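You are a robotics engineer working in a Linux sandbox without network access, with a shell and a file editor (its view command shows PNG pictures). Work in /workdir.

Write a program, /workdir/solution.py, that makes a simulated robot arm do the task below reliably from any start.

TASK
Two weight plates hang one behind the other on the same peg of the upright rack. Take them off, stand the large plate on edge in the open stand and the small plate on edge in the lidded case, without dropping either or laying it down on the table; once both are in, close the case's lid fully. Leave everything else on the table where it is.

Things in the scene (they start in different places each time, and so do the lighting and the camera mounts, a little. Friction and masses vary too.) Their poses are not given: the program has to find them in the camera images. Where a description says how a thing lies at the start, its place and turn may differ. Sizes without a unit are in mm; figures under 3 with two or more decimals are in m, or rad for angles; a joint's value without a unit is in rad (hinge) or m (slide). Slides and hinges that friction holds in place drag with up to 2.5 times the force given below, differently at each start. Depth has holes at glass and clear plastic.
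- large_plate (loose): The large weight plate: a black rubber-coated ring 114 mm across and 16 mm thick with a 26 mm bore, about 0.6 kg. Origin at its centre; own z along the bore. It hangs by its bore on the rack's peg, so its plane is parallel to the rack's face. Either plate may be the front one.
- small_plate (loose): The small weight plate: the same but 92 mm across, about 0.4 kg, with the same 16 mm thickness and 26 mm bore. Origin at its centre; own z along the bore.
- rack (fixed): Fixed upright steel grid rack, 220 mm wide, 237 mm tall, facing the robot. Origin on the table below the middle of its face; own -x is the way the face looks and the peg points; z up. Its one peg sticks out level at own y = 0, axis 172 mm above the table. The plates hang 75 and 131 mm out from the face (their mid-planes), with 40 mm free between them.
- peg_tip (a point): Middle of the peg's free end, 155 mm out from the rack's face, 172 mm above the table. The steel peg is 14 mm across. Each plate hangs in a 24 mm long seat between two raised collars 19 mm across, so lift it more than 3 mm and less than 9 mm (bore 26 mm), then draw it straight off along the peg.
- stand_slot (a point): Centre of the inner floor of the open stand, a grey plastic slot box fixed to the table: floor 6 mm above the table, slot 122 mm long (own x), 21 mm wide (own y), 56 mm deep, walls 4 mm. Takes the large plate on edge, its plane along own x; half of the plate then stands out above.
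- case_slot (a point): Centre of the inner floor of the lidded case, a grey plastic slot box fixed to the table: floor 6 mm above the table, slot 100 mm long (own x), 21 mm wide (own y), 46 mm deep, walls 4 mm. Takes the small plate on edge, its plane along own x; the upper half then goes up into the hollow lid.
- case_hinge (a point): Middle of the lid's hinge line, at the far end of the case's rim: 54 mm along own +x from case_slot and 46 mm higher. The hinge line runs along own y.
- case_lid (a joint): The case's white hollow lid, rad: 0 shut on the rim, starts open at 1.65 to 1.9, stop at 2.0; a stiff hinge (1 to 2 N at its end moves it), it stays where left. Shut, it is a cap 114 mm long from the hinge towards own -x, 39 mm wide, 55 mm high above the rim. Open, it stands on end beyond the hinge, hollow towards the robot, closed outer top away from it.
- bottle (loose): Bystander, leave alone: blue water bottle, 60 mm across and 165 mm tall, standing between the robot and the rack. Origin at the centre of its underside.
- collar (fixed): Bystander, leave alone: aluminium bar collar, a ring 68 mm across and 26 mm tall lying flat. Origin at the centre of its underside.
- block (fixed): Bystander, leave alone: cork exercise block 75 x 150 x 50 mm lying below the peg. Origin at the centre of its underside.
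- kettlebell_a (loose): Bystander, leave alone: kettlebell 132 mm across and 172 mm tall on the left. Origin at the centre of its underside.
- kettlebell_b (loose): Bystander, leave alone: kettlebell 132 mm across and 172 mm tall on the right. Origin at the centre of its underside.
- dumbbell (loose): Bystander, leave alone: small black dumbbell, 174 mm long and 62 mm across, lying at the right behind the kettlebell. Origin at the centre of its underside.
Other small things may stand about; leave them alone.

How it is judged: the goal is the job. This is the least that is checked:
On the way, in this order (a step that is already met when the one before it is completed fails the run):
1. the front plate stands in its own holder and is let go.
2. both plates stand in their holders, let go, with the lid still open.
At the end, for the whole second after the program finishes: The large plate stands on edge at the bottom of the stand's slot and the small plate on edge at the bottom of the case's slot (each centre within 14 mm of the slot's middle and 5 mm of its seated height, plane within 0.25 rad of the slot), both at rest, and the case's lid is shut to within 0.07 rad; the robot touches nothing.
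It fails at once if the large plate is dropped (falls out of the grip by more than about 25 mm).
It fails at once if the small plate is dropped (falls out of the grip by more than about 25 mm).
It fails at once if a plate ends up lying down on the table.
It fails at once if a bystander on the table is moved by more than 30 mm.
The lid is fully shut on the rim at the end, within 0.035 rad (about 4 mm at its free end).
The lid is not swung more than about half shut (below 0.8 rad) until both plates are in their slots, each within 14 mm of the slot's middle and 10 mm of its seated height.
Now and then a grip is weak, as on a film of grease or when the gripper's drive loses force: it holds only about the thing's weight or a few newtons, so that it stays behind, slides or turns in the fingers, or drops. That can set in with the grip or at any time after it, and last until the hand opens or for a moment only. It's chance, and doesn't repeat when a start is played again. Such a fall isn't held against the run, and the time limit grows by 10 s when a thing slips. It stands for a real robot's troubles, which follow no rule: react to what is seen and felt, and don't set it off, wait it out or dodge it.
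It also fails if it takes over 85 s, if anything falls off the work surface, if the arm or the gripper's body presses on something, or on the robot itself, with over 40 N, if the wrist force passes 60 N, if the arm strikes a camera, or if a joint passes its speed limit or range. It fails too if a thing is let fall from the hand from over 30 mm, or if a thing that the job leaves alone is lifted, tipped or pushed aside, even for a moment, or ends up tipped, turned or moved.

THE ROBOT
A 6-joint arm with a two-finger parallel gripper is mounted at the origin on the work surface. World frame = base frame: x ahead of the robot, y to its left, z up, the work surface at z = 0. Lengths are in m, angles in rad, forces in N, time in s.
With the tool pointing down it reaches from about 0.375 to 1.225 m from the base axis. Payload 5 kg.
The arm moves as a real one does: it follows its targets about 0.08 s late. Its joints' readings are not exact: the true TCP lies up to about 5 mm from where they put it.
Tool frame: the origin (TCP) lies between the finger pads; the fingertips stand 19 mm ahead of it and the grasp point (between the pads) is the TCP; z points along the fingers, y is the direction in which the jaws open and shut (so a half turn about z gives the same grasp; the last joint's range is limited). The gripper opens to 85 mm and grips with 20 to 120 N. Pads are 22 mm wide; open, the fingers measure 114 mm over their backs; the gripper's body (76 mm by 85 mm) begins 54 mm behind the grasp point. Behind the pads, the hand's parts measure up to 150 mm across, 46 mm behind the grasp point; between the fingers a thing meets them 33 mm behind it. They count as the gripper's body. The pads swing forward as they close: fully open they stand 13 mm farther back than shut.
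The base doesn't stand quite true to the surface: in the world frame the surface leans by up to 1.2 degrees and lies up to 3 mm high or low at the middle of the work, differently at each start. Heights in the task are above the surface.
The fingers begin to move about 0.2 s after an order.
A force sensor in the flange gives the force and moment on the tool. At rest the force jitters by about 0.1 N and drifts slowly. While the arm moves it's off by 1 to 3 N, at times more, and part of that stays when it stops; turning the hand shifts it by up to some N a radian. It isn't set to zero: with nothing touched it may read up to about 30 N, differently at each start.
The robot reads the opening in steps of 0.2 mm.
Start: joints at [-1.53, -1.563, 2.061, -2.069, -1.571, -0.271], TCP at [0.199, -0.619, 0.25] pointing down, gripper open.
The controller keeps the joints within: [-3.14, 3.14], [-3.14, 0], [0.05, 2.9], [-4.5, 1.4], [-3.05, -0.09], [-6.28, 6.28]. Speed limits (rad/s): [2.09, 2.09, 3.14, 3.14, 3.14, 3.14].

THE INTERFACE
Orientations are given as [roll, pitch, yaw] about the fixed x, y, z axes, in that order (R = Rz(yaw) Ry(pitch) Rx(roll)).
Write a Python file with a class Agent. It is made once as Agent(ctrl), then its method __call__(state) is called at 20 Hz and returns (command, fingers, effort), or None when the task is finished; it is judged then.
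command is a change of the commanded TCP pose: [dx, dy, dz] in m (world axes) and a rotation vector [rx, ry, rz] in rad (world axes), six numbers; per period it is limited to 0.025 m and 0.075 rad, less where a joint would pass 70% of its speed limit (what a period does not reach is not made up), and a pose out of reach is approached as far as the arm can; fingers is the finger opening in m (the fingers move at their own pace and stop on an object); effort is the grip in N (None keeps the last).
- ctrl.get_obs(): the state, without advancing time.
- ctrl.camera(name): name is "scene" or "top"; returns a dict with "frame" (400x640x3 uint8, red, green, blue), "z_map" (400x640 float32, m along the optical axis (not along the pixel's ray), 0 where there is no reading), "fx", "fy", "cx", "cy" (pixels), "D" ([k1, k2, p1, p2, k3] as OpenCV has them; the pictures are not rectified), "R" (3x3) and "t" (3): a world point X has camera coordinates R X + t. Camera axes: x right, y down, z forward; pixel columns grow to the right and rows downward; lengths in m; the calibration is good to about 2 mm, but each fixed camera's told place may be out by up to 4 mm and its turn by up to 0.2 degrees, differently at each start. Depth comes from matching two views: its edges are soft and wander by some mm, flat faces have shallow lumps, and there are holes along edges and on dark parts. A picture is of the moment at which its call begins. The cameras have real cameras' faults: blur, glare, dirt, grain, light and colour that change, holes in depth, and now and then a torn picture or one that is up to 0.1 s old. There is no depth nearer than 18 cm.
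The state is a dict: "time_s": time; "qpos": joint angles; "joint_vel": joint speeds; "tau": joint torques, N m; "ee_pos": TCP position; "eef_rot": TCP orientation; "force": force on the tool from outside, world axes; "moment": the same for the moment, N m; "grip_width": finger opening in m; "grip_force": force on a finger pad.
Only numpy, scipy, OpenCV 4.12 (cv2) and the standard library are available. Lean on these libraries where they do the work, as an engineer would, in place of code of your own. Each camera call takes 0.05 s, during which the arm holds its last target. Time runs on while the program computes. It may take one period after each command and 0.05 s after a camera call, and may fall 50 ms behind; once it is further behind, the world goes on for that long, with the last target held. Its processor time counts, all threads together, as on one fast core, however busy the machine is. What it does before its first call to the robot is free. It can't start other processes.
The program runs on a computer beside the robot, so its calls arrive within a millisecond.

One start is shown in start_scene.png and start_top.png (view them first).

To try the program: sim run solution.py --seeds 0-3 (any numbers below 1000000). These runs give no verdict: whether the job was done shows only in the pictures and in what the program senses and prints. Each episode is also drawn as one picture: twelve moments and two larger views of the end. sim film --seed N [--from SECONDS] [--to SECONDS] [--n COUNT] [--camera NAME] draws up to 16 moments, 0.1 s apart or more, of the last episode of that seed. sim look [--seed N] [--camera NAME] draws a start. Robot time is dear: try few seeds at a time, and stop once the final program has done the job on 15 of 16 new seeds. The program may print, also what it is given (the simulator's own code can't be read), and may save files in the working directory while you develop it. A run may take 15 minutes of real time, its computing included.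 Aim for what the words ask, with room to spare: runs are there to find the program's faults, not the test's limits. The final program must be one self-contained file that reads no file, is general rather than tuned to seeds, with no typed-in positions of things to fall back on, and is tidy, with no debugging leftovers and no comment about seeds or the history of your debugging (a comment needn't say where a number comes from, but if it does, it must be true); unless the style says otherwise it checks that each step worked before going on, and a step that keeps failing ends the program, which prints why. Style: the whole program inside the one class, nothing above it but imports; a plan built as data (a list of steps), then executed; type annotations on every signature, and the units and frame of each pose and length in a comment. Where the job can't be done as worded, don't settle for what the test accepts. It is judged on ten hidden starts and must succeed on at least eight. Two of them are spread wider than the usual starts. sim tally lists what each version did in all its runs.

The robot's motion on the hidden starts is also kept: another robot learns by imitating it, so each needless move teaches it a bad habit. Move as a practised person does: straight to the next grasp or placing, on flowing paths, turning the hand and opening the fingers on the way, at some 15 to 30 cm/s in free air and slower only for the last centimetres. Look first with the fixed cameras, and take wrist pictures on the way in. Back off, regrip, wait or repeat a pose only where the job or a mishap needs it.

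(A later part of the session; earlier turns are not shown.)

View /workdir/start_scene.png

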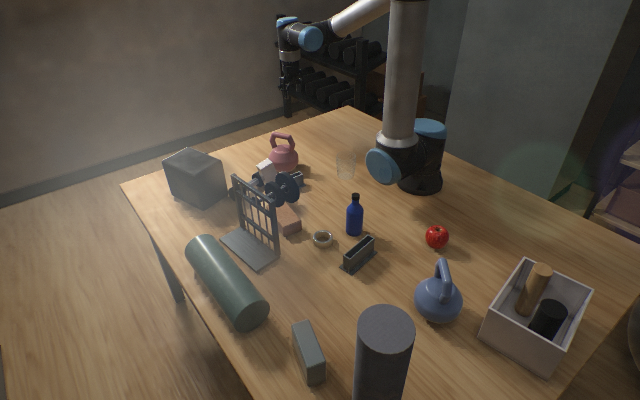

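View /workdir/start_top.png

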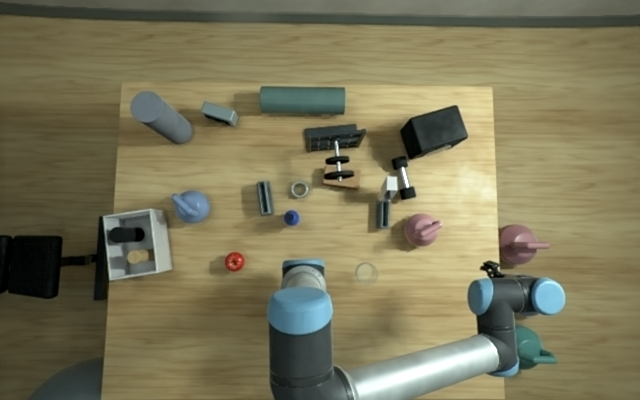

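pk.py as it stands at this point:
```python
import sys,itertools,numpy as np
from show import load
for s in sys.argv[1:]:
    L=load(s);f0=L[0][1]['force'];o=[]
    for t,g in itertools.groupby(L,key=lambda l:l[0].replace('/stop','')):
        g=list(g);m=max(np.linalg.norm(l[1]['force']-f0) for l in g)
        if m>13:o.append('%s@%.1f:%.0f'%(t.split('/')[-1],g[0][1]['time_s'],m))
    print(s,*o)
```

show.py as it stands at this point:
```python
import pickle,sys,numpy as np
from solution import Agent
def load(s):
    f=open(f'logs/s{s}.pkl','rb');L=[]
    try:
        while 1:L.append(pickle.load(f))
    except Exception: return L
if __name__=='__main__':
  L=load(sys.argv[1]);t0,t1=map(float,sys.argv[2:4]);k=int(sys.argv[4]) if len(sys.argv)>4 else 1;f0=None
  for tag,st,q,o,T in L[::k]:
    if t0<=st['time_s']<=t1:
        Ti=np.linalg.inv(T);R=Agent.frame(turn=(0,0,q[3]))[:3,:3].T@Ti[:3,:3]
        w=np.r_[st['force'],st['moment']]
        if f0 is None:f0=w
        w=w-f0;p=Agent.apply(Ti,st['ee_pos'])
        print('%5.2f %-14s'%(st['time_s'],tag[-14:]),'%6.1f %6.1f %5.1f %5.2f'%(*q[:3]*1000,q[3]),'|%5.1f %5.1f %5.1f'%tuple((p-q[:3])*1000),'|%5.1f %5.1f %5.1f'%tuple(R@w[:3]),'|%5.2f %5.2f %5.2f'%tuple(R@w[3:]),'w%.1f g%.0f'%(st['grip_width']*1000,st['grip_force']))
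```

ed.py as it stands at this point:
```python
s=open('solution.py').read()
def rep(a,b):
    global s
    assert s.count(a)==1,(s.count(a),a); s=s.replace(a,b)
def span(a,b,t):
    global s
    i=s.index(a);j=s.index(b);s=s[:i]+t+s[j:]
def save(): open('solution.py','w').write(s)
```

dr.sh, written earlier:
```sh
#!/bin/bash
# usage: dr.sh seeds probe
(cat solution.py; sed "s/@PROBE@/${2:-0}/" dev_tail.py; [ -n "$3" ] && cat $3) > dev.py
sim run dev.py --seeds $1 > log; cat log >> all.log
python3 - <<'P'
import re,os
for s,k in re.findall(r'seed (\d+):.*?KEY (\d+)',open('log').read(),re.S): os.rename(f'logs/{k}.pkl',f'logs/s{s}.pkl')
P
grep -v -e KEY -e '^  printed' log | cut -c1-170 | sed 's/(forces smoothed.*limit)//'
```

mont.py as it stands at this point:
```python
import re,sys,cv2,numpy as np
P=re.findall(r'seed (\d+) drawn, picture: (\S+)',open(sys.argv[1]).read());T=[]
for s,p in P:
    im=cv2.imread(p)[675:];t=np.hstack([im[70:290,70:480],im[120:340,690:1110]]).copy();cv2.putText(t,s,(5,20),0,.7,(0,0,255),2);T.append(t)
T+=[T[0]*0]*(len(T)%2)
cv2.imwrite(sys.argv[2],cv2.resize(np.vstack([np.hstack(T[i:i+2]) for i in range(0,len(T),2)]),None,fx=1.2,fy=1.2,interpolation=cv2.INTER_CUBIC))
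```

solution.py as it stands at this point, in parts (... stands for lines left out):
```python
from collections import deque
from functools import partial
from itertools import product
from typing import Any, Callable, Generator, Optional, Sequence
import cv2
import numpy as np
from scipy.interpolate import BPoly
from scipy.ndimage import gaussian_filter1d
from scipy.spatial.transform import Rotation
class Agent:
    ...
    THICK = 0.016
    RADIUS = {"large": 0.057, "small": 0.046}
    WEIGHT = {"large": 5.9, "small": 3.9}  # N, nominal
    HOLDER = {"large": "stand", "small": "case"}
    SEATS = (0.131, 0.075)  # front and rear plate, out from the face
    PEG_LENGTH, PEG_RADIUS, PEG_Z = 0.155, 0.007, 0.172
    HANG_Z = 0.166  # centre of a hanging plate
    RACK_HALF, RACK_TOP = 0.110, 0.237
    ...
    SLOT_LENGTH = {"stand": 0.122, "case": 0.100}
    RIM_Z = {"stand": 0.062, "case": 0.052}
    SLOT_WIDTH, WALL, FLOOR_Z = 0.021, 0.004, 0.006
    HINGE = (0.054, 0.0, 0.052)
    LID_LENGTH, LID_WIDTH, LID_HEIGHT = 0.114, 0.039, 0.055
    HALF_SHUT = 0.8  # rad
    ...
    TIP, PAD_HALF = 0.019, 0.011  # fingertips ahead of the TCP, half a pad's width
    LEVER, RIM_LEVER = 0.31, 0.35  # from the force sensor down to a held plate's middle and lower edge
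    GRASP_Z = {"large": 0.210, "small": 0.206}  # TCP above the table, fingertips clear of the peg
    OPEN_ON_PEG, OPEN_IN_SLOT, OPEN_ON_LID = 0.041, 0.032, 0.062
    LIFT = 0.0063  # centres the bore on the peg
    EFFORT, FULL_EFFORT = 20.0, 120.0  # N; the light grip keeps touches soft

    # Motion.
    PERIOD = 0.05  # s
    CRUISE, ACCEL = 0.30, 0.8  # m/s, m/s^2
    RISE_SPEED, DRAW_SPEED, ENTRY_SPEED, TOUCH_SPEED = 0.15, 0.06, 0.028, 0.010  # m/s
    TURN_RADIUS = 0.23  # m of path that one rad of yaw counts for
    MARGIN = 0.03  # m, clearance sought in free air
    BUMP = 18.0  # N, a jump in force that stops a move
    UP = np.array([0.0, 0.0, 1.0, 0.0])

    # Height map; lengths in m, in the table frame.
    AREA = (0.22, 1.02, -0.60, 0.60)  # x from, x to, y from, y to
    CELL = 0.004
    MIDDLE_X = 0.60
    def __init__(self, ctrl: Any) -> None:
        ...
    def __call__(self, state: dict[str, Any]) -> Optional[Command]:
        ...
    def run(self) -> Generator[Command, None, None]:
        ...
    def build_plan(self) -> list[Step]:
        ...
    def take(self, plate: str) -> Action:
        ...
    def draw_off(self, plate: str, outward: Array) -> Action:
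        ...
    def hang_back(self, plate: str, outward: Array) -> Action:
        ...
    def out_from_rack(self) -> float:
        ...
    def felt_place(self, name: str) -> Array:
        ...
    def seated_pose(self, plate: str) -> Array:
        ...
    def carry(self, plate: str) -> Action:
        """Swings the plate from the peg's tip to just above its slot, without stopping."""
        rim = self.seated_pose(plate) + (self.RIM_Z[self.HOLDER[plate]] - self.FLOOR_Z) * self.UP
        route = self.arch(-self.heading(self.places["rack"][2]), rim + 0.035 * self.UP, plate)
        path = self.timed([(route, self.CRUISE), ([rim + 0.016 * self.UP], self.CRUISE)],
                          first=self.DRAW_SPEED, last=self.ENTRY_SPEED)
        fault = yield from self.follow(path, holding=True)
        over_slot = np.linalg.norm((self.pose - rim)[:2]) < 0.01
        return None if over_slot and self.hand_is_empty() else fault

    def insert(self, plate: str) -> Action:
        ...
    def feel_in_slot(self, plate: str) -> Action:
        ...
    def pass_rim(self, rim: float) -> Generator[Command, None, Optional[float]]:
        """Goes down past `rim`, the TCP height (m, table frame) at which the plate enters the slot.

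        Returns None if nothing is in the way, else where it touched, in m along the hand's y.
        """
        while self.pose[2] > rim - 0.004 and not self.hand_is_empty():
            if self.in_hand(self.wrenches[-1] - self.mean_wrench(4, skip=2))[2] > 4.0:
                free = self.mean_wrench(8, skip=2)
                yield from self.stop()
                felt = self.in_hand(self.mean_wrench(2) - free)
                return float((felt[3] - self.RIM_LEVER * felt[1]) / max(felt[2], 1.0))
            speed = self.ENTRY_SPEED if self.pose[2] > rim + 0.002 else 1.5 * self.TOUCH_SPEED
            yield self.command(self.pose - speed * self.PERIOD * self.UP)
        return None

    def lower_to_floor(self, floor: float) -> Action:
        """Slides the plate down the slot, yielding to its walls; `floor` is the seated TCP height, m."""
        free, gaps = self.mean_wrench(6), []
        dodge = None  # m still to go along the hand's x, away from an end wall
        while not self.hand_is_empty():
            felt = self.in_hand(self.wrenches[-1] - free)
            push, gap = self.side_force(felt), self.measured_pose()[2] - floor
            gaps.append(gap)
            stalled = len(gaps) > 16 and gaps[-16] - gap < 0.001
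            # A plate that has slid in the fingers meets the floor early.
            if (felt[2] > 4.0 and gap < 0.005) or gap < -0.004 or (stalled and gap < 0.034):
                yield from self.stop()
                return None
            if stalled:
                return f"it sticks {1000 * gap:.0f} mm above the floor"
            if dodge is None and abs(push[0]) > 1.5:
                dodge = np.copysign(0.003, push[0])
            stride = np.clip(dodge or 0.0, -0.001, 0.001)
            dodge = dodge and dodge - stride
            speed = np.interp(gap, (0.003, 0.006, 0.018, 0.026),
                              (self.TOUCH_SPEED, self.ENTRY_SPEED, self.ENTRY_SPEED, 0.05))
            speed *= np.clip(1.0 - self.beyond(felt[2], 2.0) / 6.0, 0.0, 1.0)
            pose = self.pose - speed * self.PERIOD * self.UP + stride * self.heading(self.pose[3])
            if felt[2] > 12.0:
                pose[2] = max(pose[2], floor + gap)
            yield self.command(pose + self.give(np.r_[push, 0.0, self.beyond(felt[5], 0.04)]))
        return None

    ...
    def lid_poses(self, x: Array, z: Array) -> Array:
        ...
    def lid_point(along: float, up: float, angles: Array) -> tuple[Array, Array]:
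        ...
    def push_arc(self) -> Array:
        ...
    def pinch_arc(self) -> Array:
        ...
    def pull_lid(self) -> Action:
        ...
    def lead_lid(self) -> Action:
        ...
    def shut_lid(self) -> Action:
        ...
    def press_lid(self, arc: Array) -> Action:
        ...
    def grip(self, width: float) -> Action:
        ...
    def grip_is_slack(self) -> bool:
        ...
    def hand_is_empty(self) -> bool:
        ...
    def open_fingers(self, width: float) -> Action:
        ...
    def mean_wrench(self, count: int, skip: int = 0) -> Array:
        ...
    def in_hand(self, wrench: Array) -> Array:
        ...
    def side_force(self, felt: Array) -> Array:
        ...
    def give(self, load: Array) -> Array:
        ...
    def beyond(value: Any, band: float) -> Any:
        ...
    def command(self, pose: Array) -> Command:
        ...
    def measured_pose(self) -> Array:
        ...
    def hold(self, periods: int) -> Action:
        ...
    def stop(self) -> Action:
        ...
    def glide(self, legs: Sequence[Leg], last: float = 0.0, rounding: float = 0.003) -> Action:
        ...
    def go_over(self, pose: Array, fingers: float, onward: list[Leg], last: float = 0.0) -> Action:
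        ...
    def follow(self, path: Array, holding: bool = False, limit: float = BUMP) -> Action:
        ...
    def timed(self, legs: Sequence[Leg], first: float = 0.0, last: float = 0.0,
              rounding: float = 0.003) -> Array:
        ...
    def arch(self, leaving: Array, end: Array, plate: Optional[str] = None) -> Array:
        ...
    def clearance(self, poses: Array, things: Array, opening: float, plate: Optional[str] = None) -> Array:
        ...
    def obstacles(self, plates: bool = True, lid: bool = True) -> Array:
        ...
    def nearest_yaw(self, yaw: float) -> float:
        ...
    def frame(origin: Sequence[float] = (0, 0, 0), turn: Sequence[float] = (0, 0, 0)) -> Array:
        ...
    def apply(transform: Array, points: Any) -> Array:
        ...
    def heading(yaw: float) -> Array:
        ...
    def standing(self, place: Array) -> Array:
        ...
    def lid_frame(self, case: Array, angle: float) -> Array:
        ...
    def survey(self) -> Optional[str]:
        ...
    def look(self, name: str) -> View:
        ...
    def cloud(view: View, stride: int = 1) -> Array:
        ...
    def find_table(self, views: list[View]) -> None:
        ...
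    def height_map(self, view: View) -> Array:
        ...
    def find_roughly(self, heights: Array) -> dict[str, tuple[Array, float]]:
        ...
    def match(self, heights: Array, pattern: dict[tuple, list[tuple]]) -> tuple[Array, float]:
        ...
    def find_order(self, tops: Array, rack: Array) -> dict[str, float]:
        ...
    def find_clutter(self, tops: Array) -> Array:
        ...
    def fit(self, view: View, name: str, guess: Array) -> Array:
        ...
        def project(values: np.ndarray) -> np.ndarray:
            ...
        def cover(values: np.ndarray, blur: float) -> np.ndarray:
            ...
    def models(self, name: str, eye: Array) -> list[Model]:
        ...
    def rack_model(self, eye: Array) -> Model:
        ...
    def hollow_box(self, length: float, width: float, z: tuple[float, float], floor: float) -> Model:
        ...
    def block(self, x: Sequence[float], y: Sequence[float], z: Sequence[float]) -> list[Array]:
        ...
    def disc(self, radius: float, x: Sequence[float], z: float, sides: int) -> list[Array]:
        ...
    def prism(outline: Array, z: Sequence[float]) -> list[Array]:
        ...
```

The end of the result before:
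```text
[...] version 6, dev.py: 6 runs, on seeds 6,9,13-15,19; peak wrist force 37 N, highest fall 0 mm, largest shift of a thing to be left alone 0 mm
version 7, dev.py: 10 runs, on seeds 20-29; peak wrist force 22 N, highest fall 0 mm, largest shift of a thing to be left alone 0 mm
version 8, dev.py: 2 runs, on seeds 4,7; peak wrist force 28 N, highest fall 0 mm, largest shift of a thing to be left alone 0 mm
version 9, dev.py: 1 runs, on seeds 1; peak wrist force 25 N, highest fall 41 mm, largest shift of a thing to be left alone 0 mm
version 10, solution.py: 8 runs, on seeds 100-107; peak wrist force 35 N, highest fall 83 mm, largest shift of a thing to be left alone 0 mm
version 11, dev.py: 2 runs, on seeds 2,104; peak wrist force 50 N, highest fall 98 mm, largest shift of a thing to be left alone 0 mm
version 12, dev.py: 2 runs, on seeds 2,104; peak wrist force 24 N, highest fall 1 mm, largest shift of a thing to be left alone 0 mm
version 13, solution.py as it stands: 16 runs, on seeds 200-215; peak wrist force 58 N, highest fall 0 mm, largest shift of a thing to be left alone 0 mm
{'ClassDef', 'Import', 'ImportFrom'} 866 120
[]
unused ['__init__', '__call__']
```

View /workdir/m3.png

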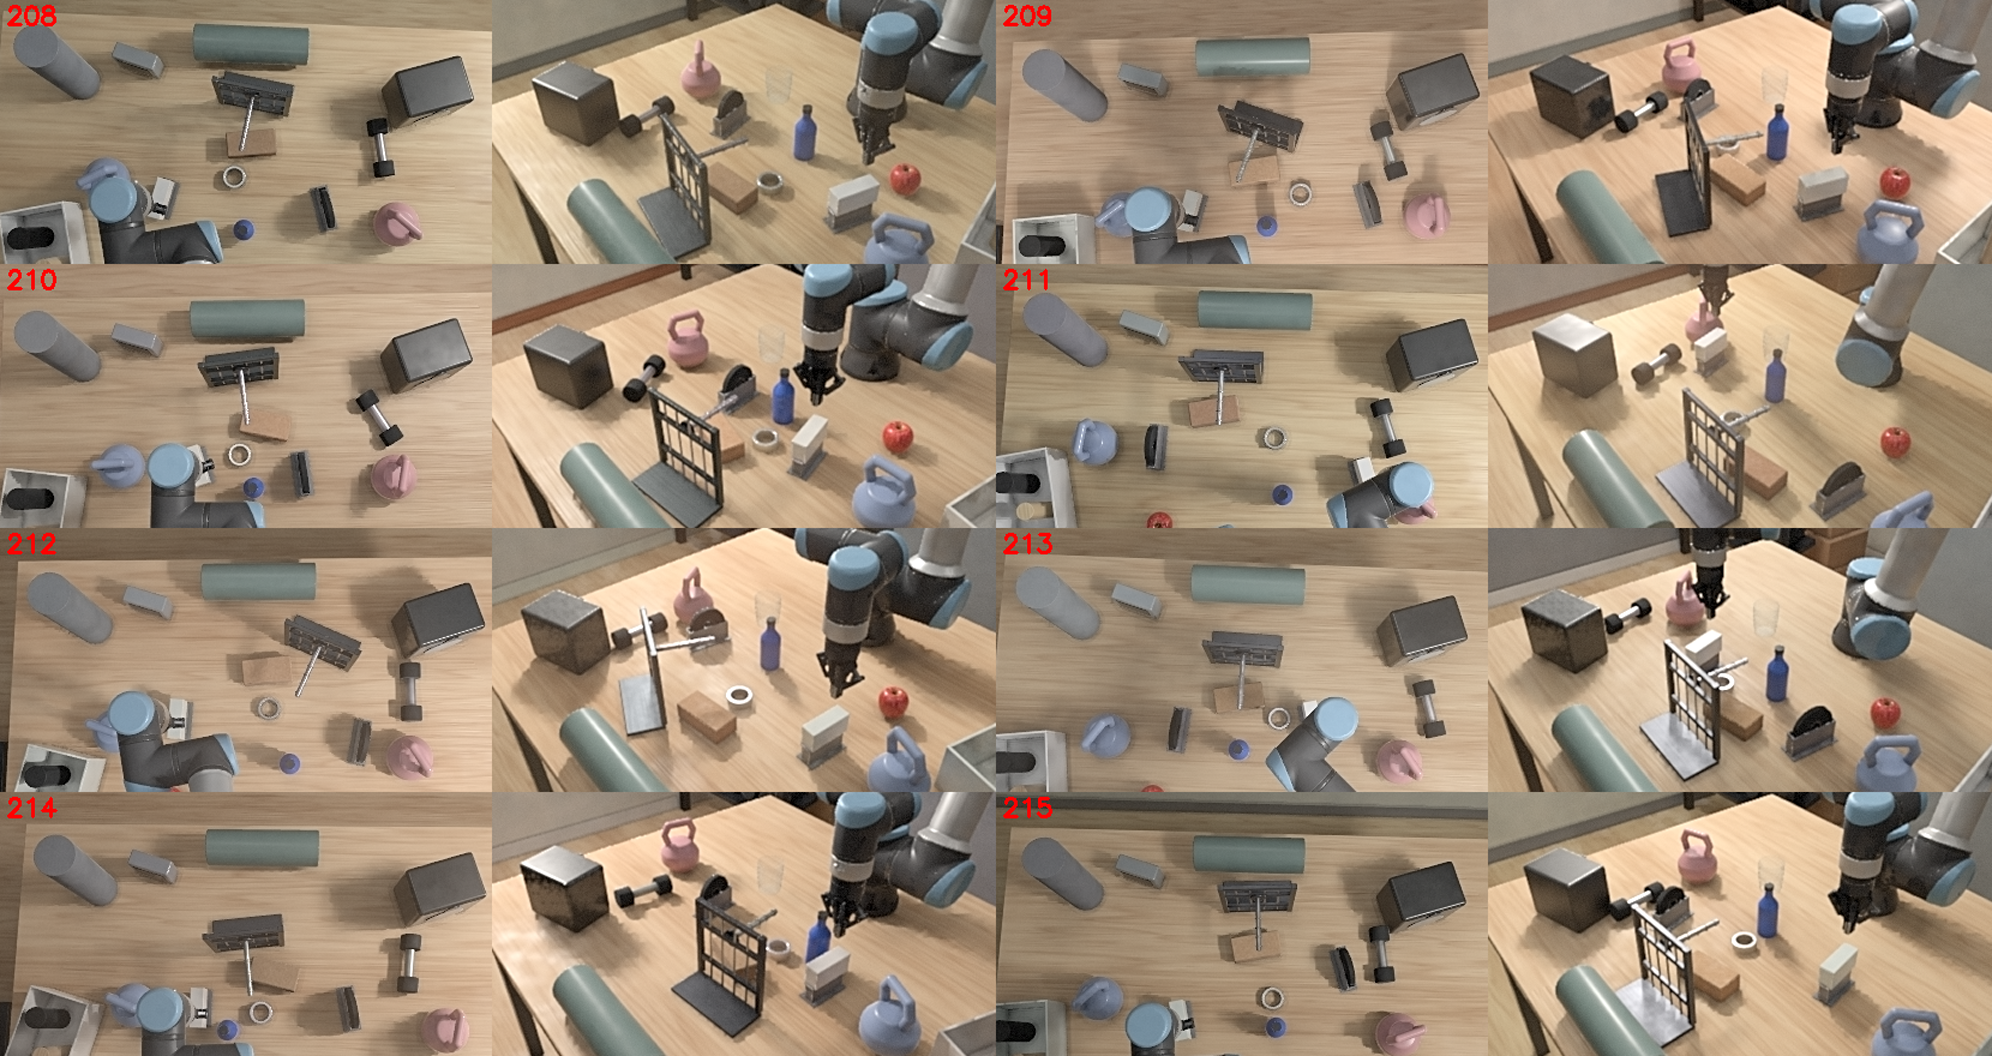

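```bash
cd /workdir; cp solution.py v13.py; ./dr.sh 212,214; python3 pk.py 212 214
```

```text
seed 212: ran (27.25 s, 0.65 s of it while the program computed)
  peaks : {'wrist_N': 21.05, 'joint_speed': 0.43}
    ['large', 'small'] shift [-4.8 -1.5] lid 1.86
      centring -2.5 None
    6.0 take large None d -5.0 peg [-0.2  5.6]
    10.5 floor None moved [ 0.2 -0.2] yaw 0.000 left -0.4
      centring 0.0 None
    16.4 take small None d -1.6 peg [0.2 6.3]
    20.8 floor None moved [0.1 0. ] yaw 0.000 left 0.1
    25.2 press None dz 3.3
    Both plates are in their holders and the lid is shut.
    T 25.8 clutter gap 31 shut_lid/go_over/follow lid seen [-0.001 -0.     0.016  0.012]
seed 214: ran (33.36 s, 0.61 s of it while the program computed)
  peaks : {'wrist_N': 18.93, 'joint_speed': 0.36}
    ['large', 'small'] shift [0.1 0.2] lid 1.71
      centring 0.0 None
    6.1 take large None d -2.5 peg [-0.3  2.5]
    9.2 RIM side -1.8 dz -1.1
    9.7 RIM side -7.8 dz -1.1
    12.0 floor None moved [ 0.2 -0.3] yaw 0.000 left -0.7
      centring -0.6 None
    18.1 take small None d -1.3 peg [-1.   3.1]
    21.0 RIM side 6.0 dz -1.0
    21.5 RIM side 3.2 dz -0.9
    23.7 floor None moved [-0.1 -0. ] yaw 0.000 left -0.5
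    PINCH
      centring 0.1 None
    31.3 press None dz 1.1
    Both plates are in their holders and the lid is shut.
    T 31.9 clutter gap 18 shut_lid/glide lid seen [0.    0.    0.017 0.021]
seed 212 drawn, picture: /workdir/pics/film_84_212.png
seed 214 drawn, picture: /workdir/pics/film_84_214.png
2 run
212 open_fingers@10.5:16 lower_to_floor@19.4:14 open_fingers@20.8:16 press_lid@24.6:21 glide@25.2:25
214 glide@9.2:18 pass_rim@9.4:16 glide@9.7:21 open_fingers@12.0:21 pass_rim@21.3:14 glide@21.5:17 lower_to_floor@22.3:14 open_fingers@23.7:18 lead_lid@26.4:24 open_fingers@27.6:22 press_lid@30.5:16 glide@31.3:20
```

```bash
cd /workdir; python3 - <<'E'
import re,cv2,numpy as np
a=dict(re.findall(r'seed (\d+) drawn, picture: (\S+)',open('f3').read()))['212'];R=[]
for p in (a,'pics/film_84_212.png'):
    im=cv2.imread(p);T=[]
    for k in (3,4,7,8):
        t=im[225*(k//4):225*(k//4+1),300*(k%4):300*(k%4+1)];c=cv2.resize(t[55:175,120:220],None,fx=4.8,fy=4.8,interpolation=cv2.INTER_CUBIC);c[:28,:160]=cv2.resize(t[:14,:80],None,fx=2,fy=2);T.append(c)
    R.append(np.hstack(T))
cv2.imwrite('v.png',np.vstack(R))
E
python3 show.py 214 8.8 9.25
```

View /workdir/v.png

```text
 8.81 s_rim/pass_rim  408.5 -253.4 165.0 -2.95 | -0.2   0.3   3.0 |  0.0   0.0   0.0 | 0.00  0.00  0.00 w15.7 g20
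 8.86 s_rim/pass_rim  408.5 -253.4 164.2 -2.95 | -0.2   0.3   2.3 | -0.4  -0.4   0.9 | 0.01  0.00 -0.01 w15.7 g20
 8.91 s_rim/pass_rim  408.5 -253.4 163.5 -2.95 | -0.2   0.3   1.7 |  0.1   0.2   0.3 |-0.00 -0.01 -0.00 w15.7 g20
 8.96 s_rim/pass_rim  408.5 -253.4 162.7 -2.95 | -0.2   0.3   1.4 | -0.1  -0.4   0.5 |-0.02 -0.00 -0.01 w15.7 g20
 9.01 s_rim/pass_rim  408.5 -253.4 162.0 -2.95 | -0.2   0.3   1.4 | -0.1  -0.4   0.7 | 0.00  0.00 -0.02 w15.7 g20
 9.06 s_rim/pass_rim  408.5 -253.4 161.2 -2.95 | -0.2   0.3   1.4 | -0.1  -0.5   0.8 |-0.00 -0.00 -0.01 w15.7 g20
 9.11 /pass_rim/stop  408.3 -253.1 161.9 -2.95 |  0.0   0.0   0.0 |  1.2  -2.6  13.1 |-0.69 -0.39 -0.00 w15.7 g22
 9.16 insert/glide    408.3 -253.1 162.9 -2.95 |  0.3  -0.3  -1.0 |  2.1  -5.2  20.2 |-1.93 -0.78  0.00 w15.7 g23
 9.21 insert/glide    408.4 -253.6 163.9 -2.95 |  0.0   0.3  -1.9 |  1.4  -3.0   7.9 |-1.00 -0.42 -0.01 w15.7 g21
```

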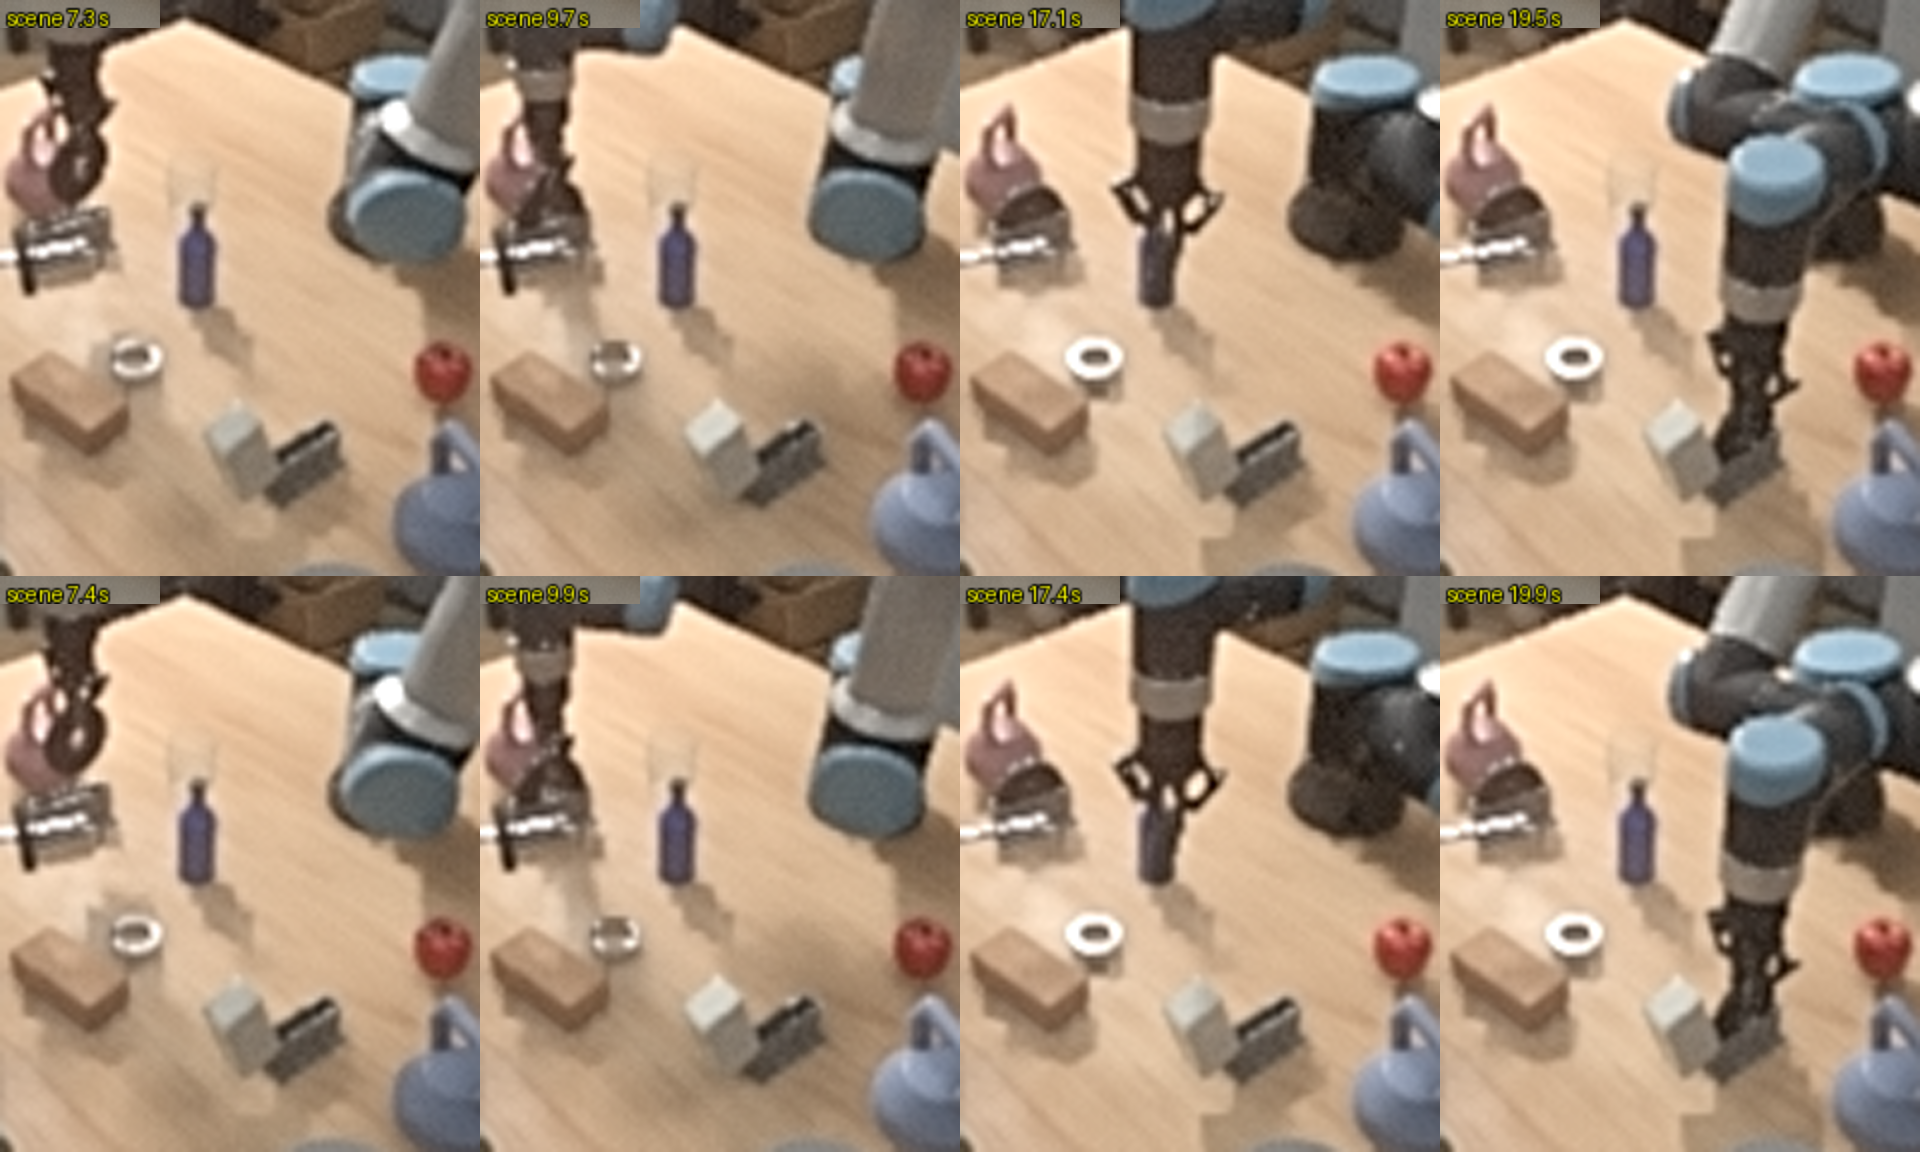

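```bash
cd /workdir; python3 - <<'E'
from ed import *
rep("0.15, 0.06, 0.028, 0.010","0.15, 0.06, 0.017, 0.010")
rep("([rim + 0.016 * self.UP], self.CRUISE)","([rim + 0.012 * self.UP], self.CRUISE)")
rep("self.pose[2] > rim - 0.004 and","self.pose[2] > rim - 0.006 and")
rep('''            speed = self.ENTRY_SPEED if self.pose[2] > rim + 0.002 else 1.5 * self.TOUCH_SPEED
            yield self.command(self.pose - speed * self.PERIOD * self.UP)
''','''            yield self.command(self.pose - self.ENTRY_SPEED * self.PERIOD * self.UP)
''')
rep("(0.003, 0.006, 0.018, 0.026)","(0.002, 0.004, 0.017, 0.026)")
save()
E
cat > inj4.py <<'E'
    def seated_pose(s,p): return super().seated_pose(p)-(.0052 if p=='large' else .0095)*s.UP
E
./dr.sh 212,208 0 inj4.py | grep -e seed -e peaks -e floor -e RIM -e Both -e Giv
```

```text
seed 212: ran (28.02 s, 0.62 s of it while the program computed)
  peaks : {'wrist_N': 41.39, 'joint_speed': 0.43}
    10.6 floor None moved [-0.1  0. ] yaw 0.000 left 4.6
    21.5 floor None moved [-0.3  0. ] yaw 0.000 left 8.5
    Both plates are in their holders and the lid is shut.
seed 208: ran (28.77 s, 0.62 s of it while the program computed)
  peaks : {'wrist_N': 21.47, 'joint_speed': 0.3}
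    10.9 floor None moved [ 0.1 -0.2] yaw 0.000 left 4.4
    21.9 floor None moved [-2.5 -0.1] yaw 0.000 left 8.4
    Both plates are in their holders and the lid is shut.
seed 208 drawn, picture: /workdir/pics/film_86_208.png
seed 212 drawn, picture: /workdir/pics/film_86_212.png
```

```bash
cd /workdir; sim run solution.py --seeds 300-307 > f4; grep -v -e printed: -e drawn f4 | sed 's/(forces smoothed.*limit)//'; python3 mont.py f4 m4.png
```

View /workdir/m4.png

```text
seed 300: ran (29.07 s, 0.57 s of it while the program computed)
  peaks : {'wrist_N': 20.6, 'joint_speed': 0.44}
    Both plates are in their holders and the lid is shut.
seed 301: ran (31.72 s, 0.72 s of it while the program computed)
  peaks : {'wrist_N': 18.09, 'joint_speed': 0.45}
    Both plates are in their holders and the lid is shut.
seed 302: ran (31.19 s, 0.69 s of it while the program computed)
  peaks : {'wrist_N': 18.66, 'joint_speed': 0.3}
    Could not take the small plate off the peg: it does not hang free in the fingers (2.9 N).
    Both plates are in their holders and the lid is shut.
seed 303: ran (30.44 s, 0.64 s of it while the program computed)
  peaks : {'wrist_N': 18.75, 'joint_speed': 0.46}
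    Could not take the large plate off the peg: it slipped or caught on the peg.
    Both plates are in their holders and the lid is shut.
seed 304: ran (30.58 s, 0.68 s of it while the program computed)
  peaks : {'wrist_N': 19.31, 'joint_speed': 0.44}
    Both plates are in their holders and the lid is shut.
seed 305: ran (28.46 s, 0.66 s of it while the program computed)
  peaks : {'wrist_N': 17.52, 'joint_speed': 0.45}
    Both plates are in their holders and the lid is shut.
seed 306: ran (29.4 s, 0.6 s of it while the program computed)
  peaks : {'wrist_N': 22.0, 'joint_speed': 0.3}
    Both plates are in their holders and the lid is shut.
seed 307: ran (28.36 s, 0.56 s of it while the program computed)
  peaks : {'wrist_N': 16.06, 'joint_speed': 0.46}
    Both plates are in their holders and the lid is shut.
8 run
```

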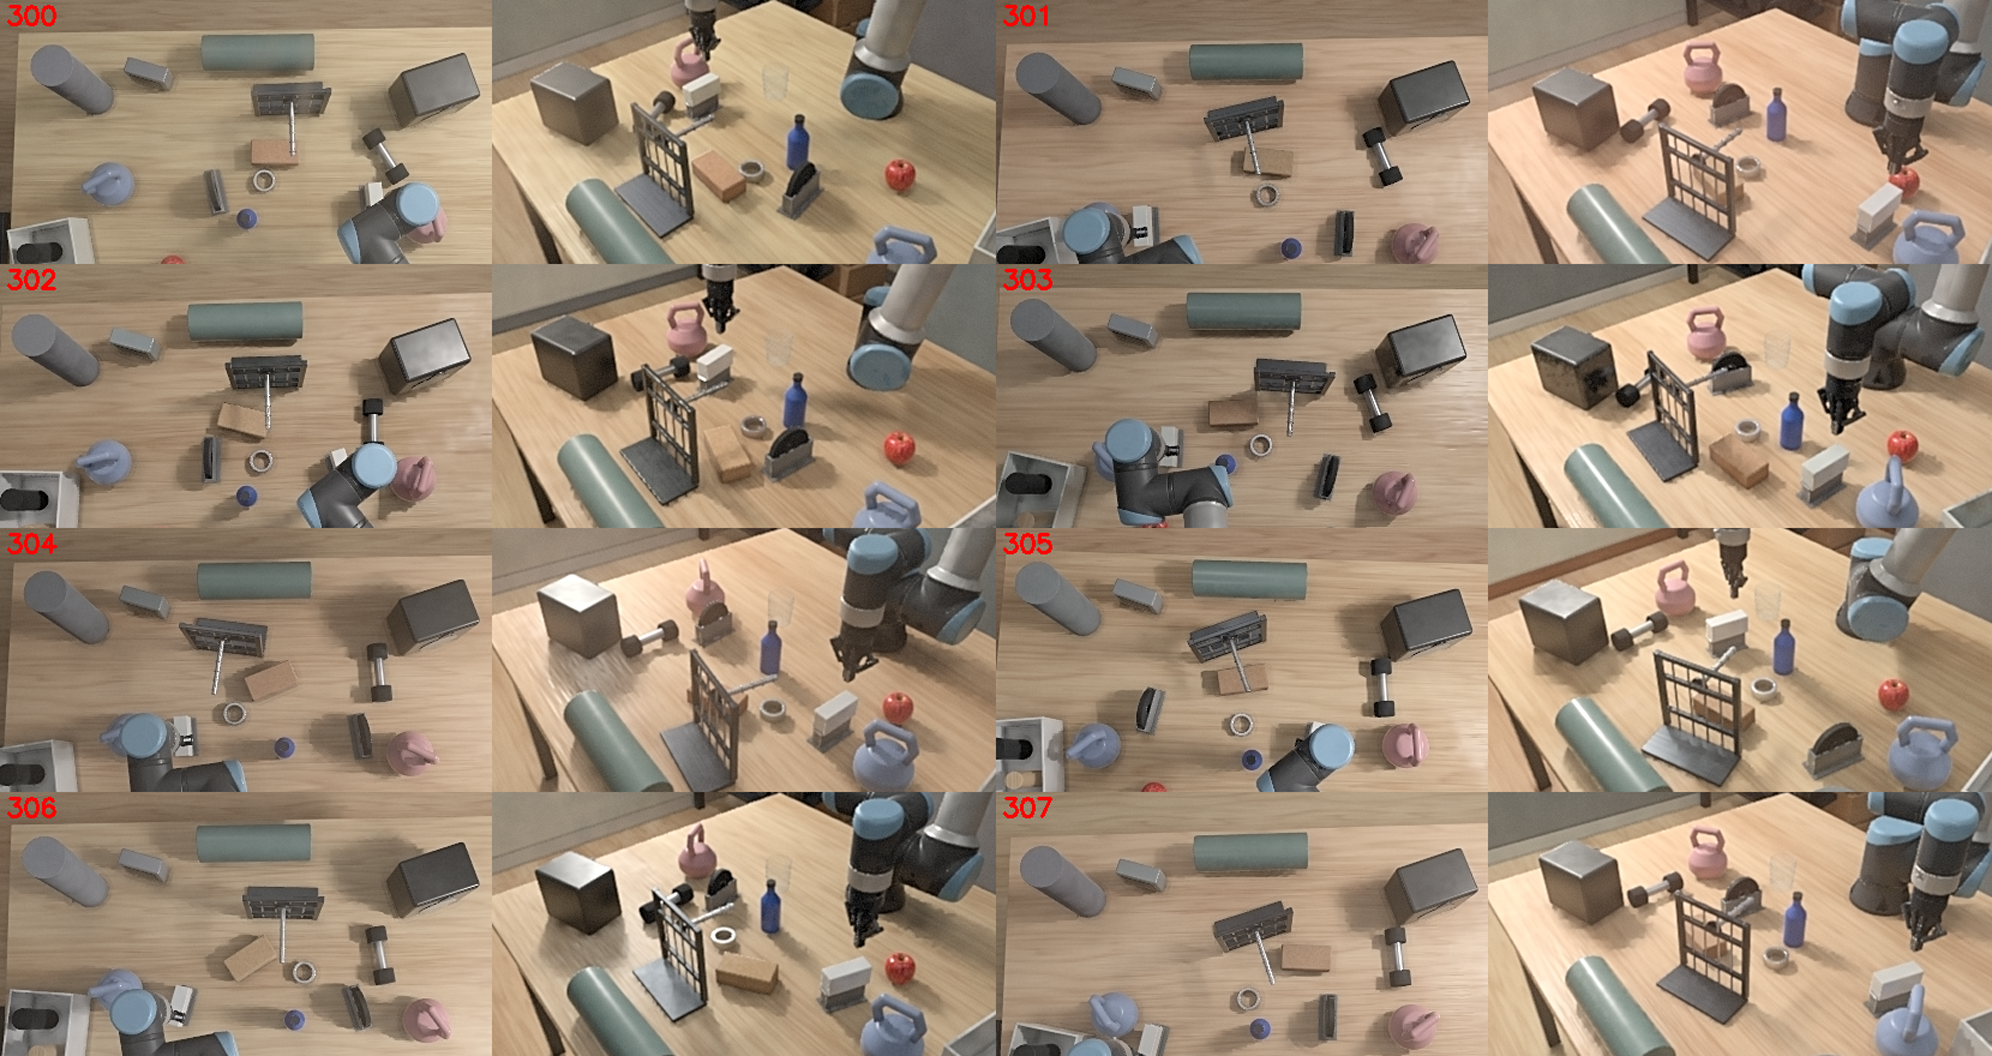

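```bash
cd /workdir; sim run solution.py --seeds 308-315 > f5; grep -v -e printed: -e drawn f5 | sed 's/(forces smoothed.*limit)//'; python3 mont.py f5 m5.png; sim tally solution.py | tail -2; grep -n -i -e seed -e debug -e 'open(' solution.py
```

View /workdir/m5.png

```text
seed 308: ran (30.72 s, 0.68 s of it while the program computed)
  peaks : {'wrist_N': 23.48, 'joint_speed': 0.45}
    Both plates are in their holders and the lid is shut.
seed 309: ran (28.67 s, 0.68 s of it while the program computed)
  peaks : {'wrist_N': 16.57, 'joint_speed': 0.45}
    Both plates are in their holders and the lid is shut.
seed 310: ran (30.62 s, 0.68 s of it while the program computed)
  peaks : {'wrist_N': 32.3, 'joint_speed': 0.44}
    Both plates are in their holders and the lid is shut.
seed 311: ran (30.27 s, 0.62 s of it while the program computed)
  peaks : {'wrist_N': 25.46, 'joint_speed': 0.32}
    Both plates are in their holders and the lid is shut.
seed 312: ran (30.07 s, 0.62 s of it while the program computed)
  peaks : {'wrist_N': 20.98, 'joint_speed': 0.42}
    Both plates are in their holders and the lid is shut.
seed 313: ran (29.61 s, 0.71 s of it while the program computed)
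  peaks : {'wrist_N': 20.9, 'joint_speed': 0.45}
    Both plates are in their holders and the lid is shut.
seed 314: ran (30.44 s, 0.69 s of it while the program computed)
  peaks : {'wrist_N': 17.92, 'joint_speed': 0.46}
    Both plates are in their holders and the lid is shut.
seed 315: ran (30.46 s, 0.66 s of it while the program computed)
  peaks : {'wrist_N': 20.71, 'joint_speed': 0.46}
    Both plates are in their holders and the lid is shut.
8 run
version 15, dev.py: 2 runs, on seeds 208,212; peak wrist force 41 N, highest fall 0 mm, largest shift of a thing to be left alone 0 mm
version 16, solution.py as it stands: 16 runs, on seeds 300-315; peak wrist force 32 N, highest fall 0 mm, largest shift of a thing to be left alone 0 mm
```

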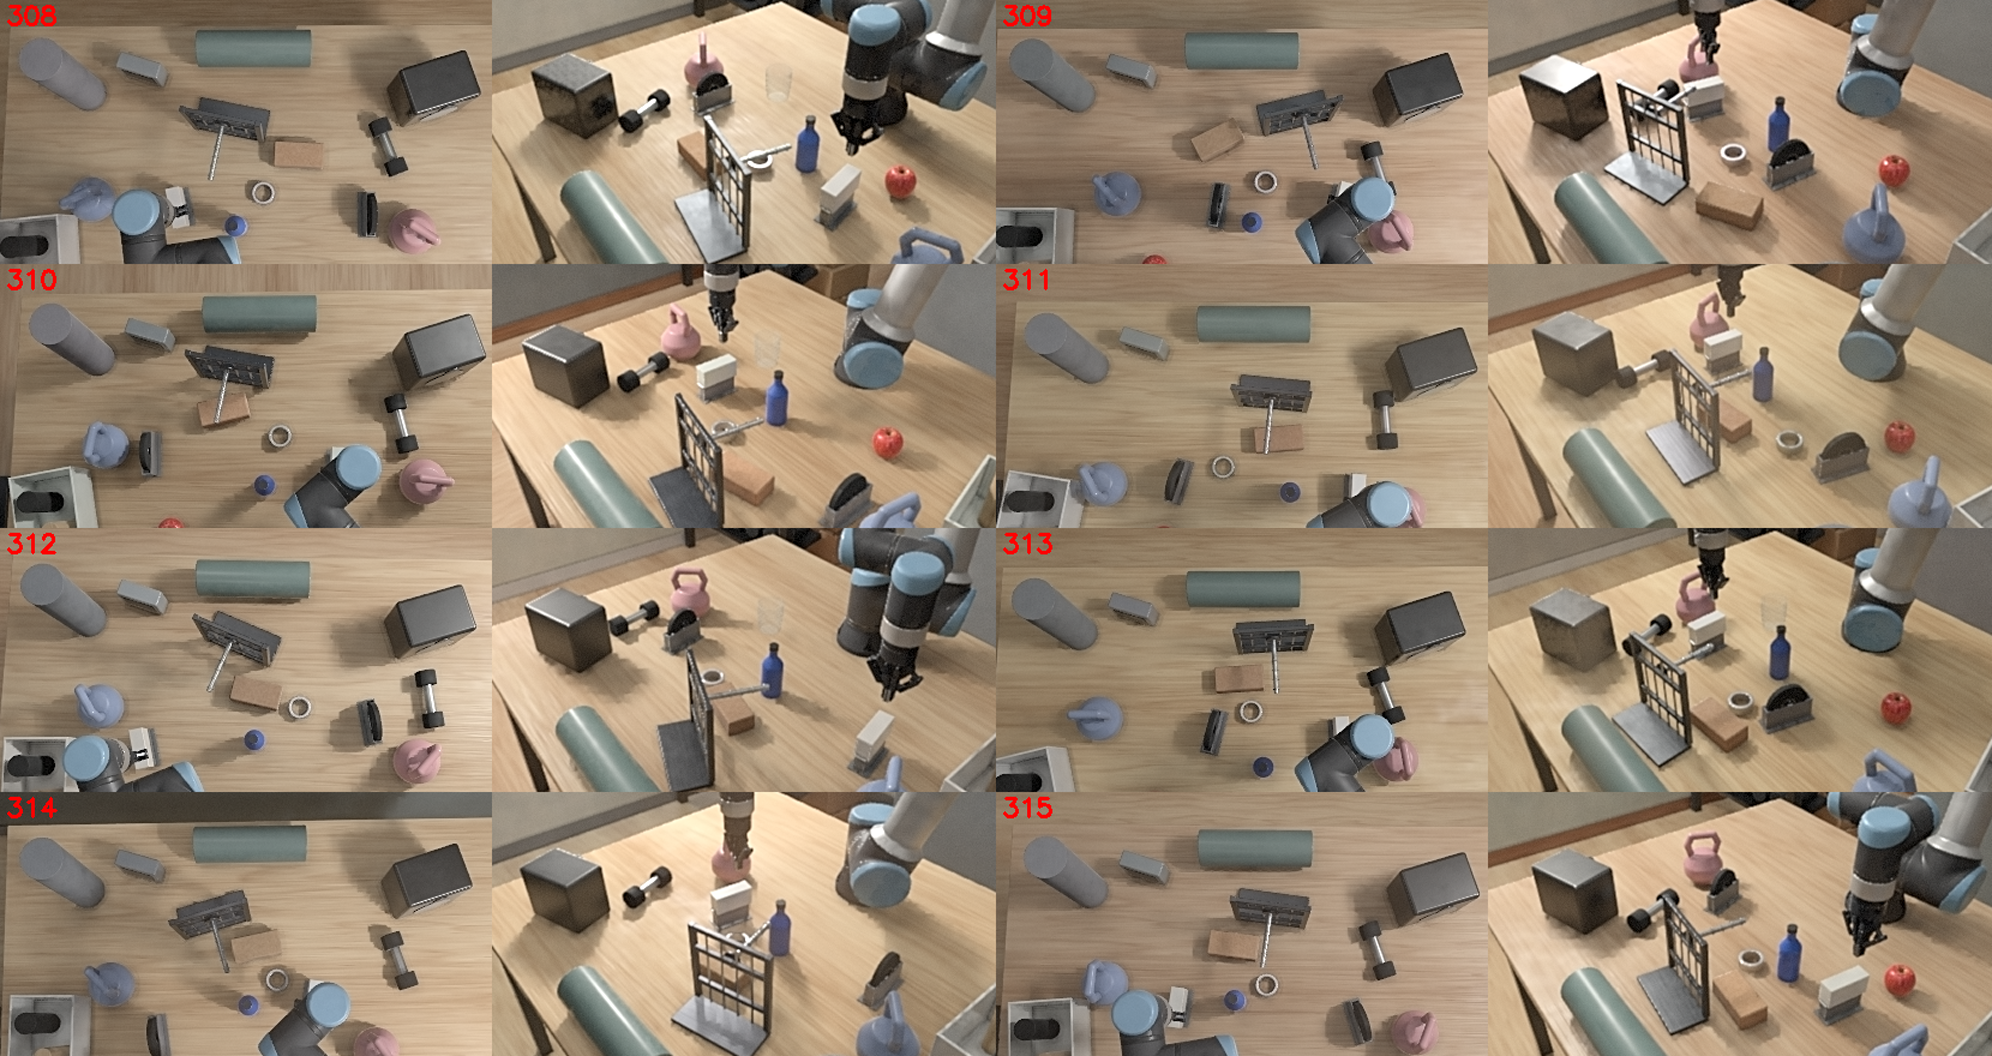

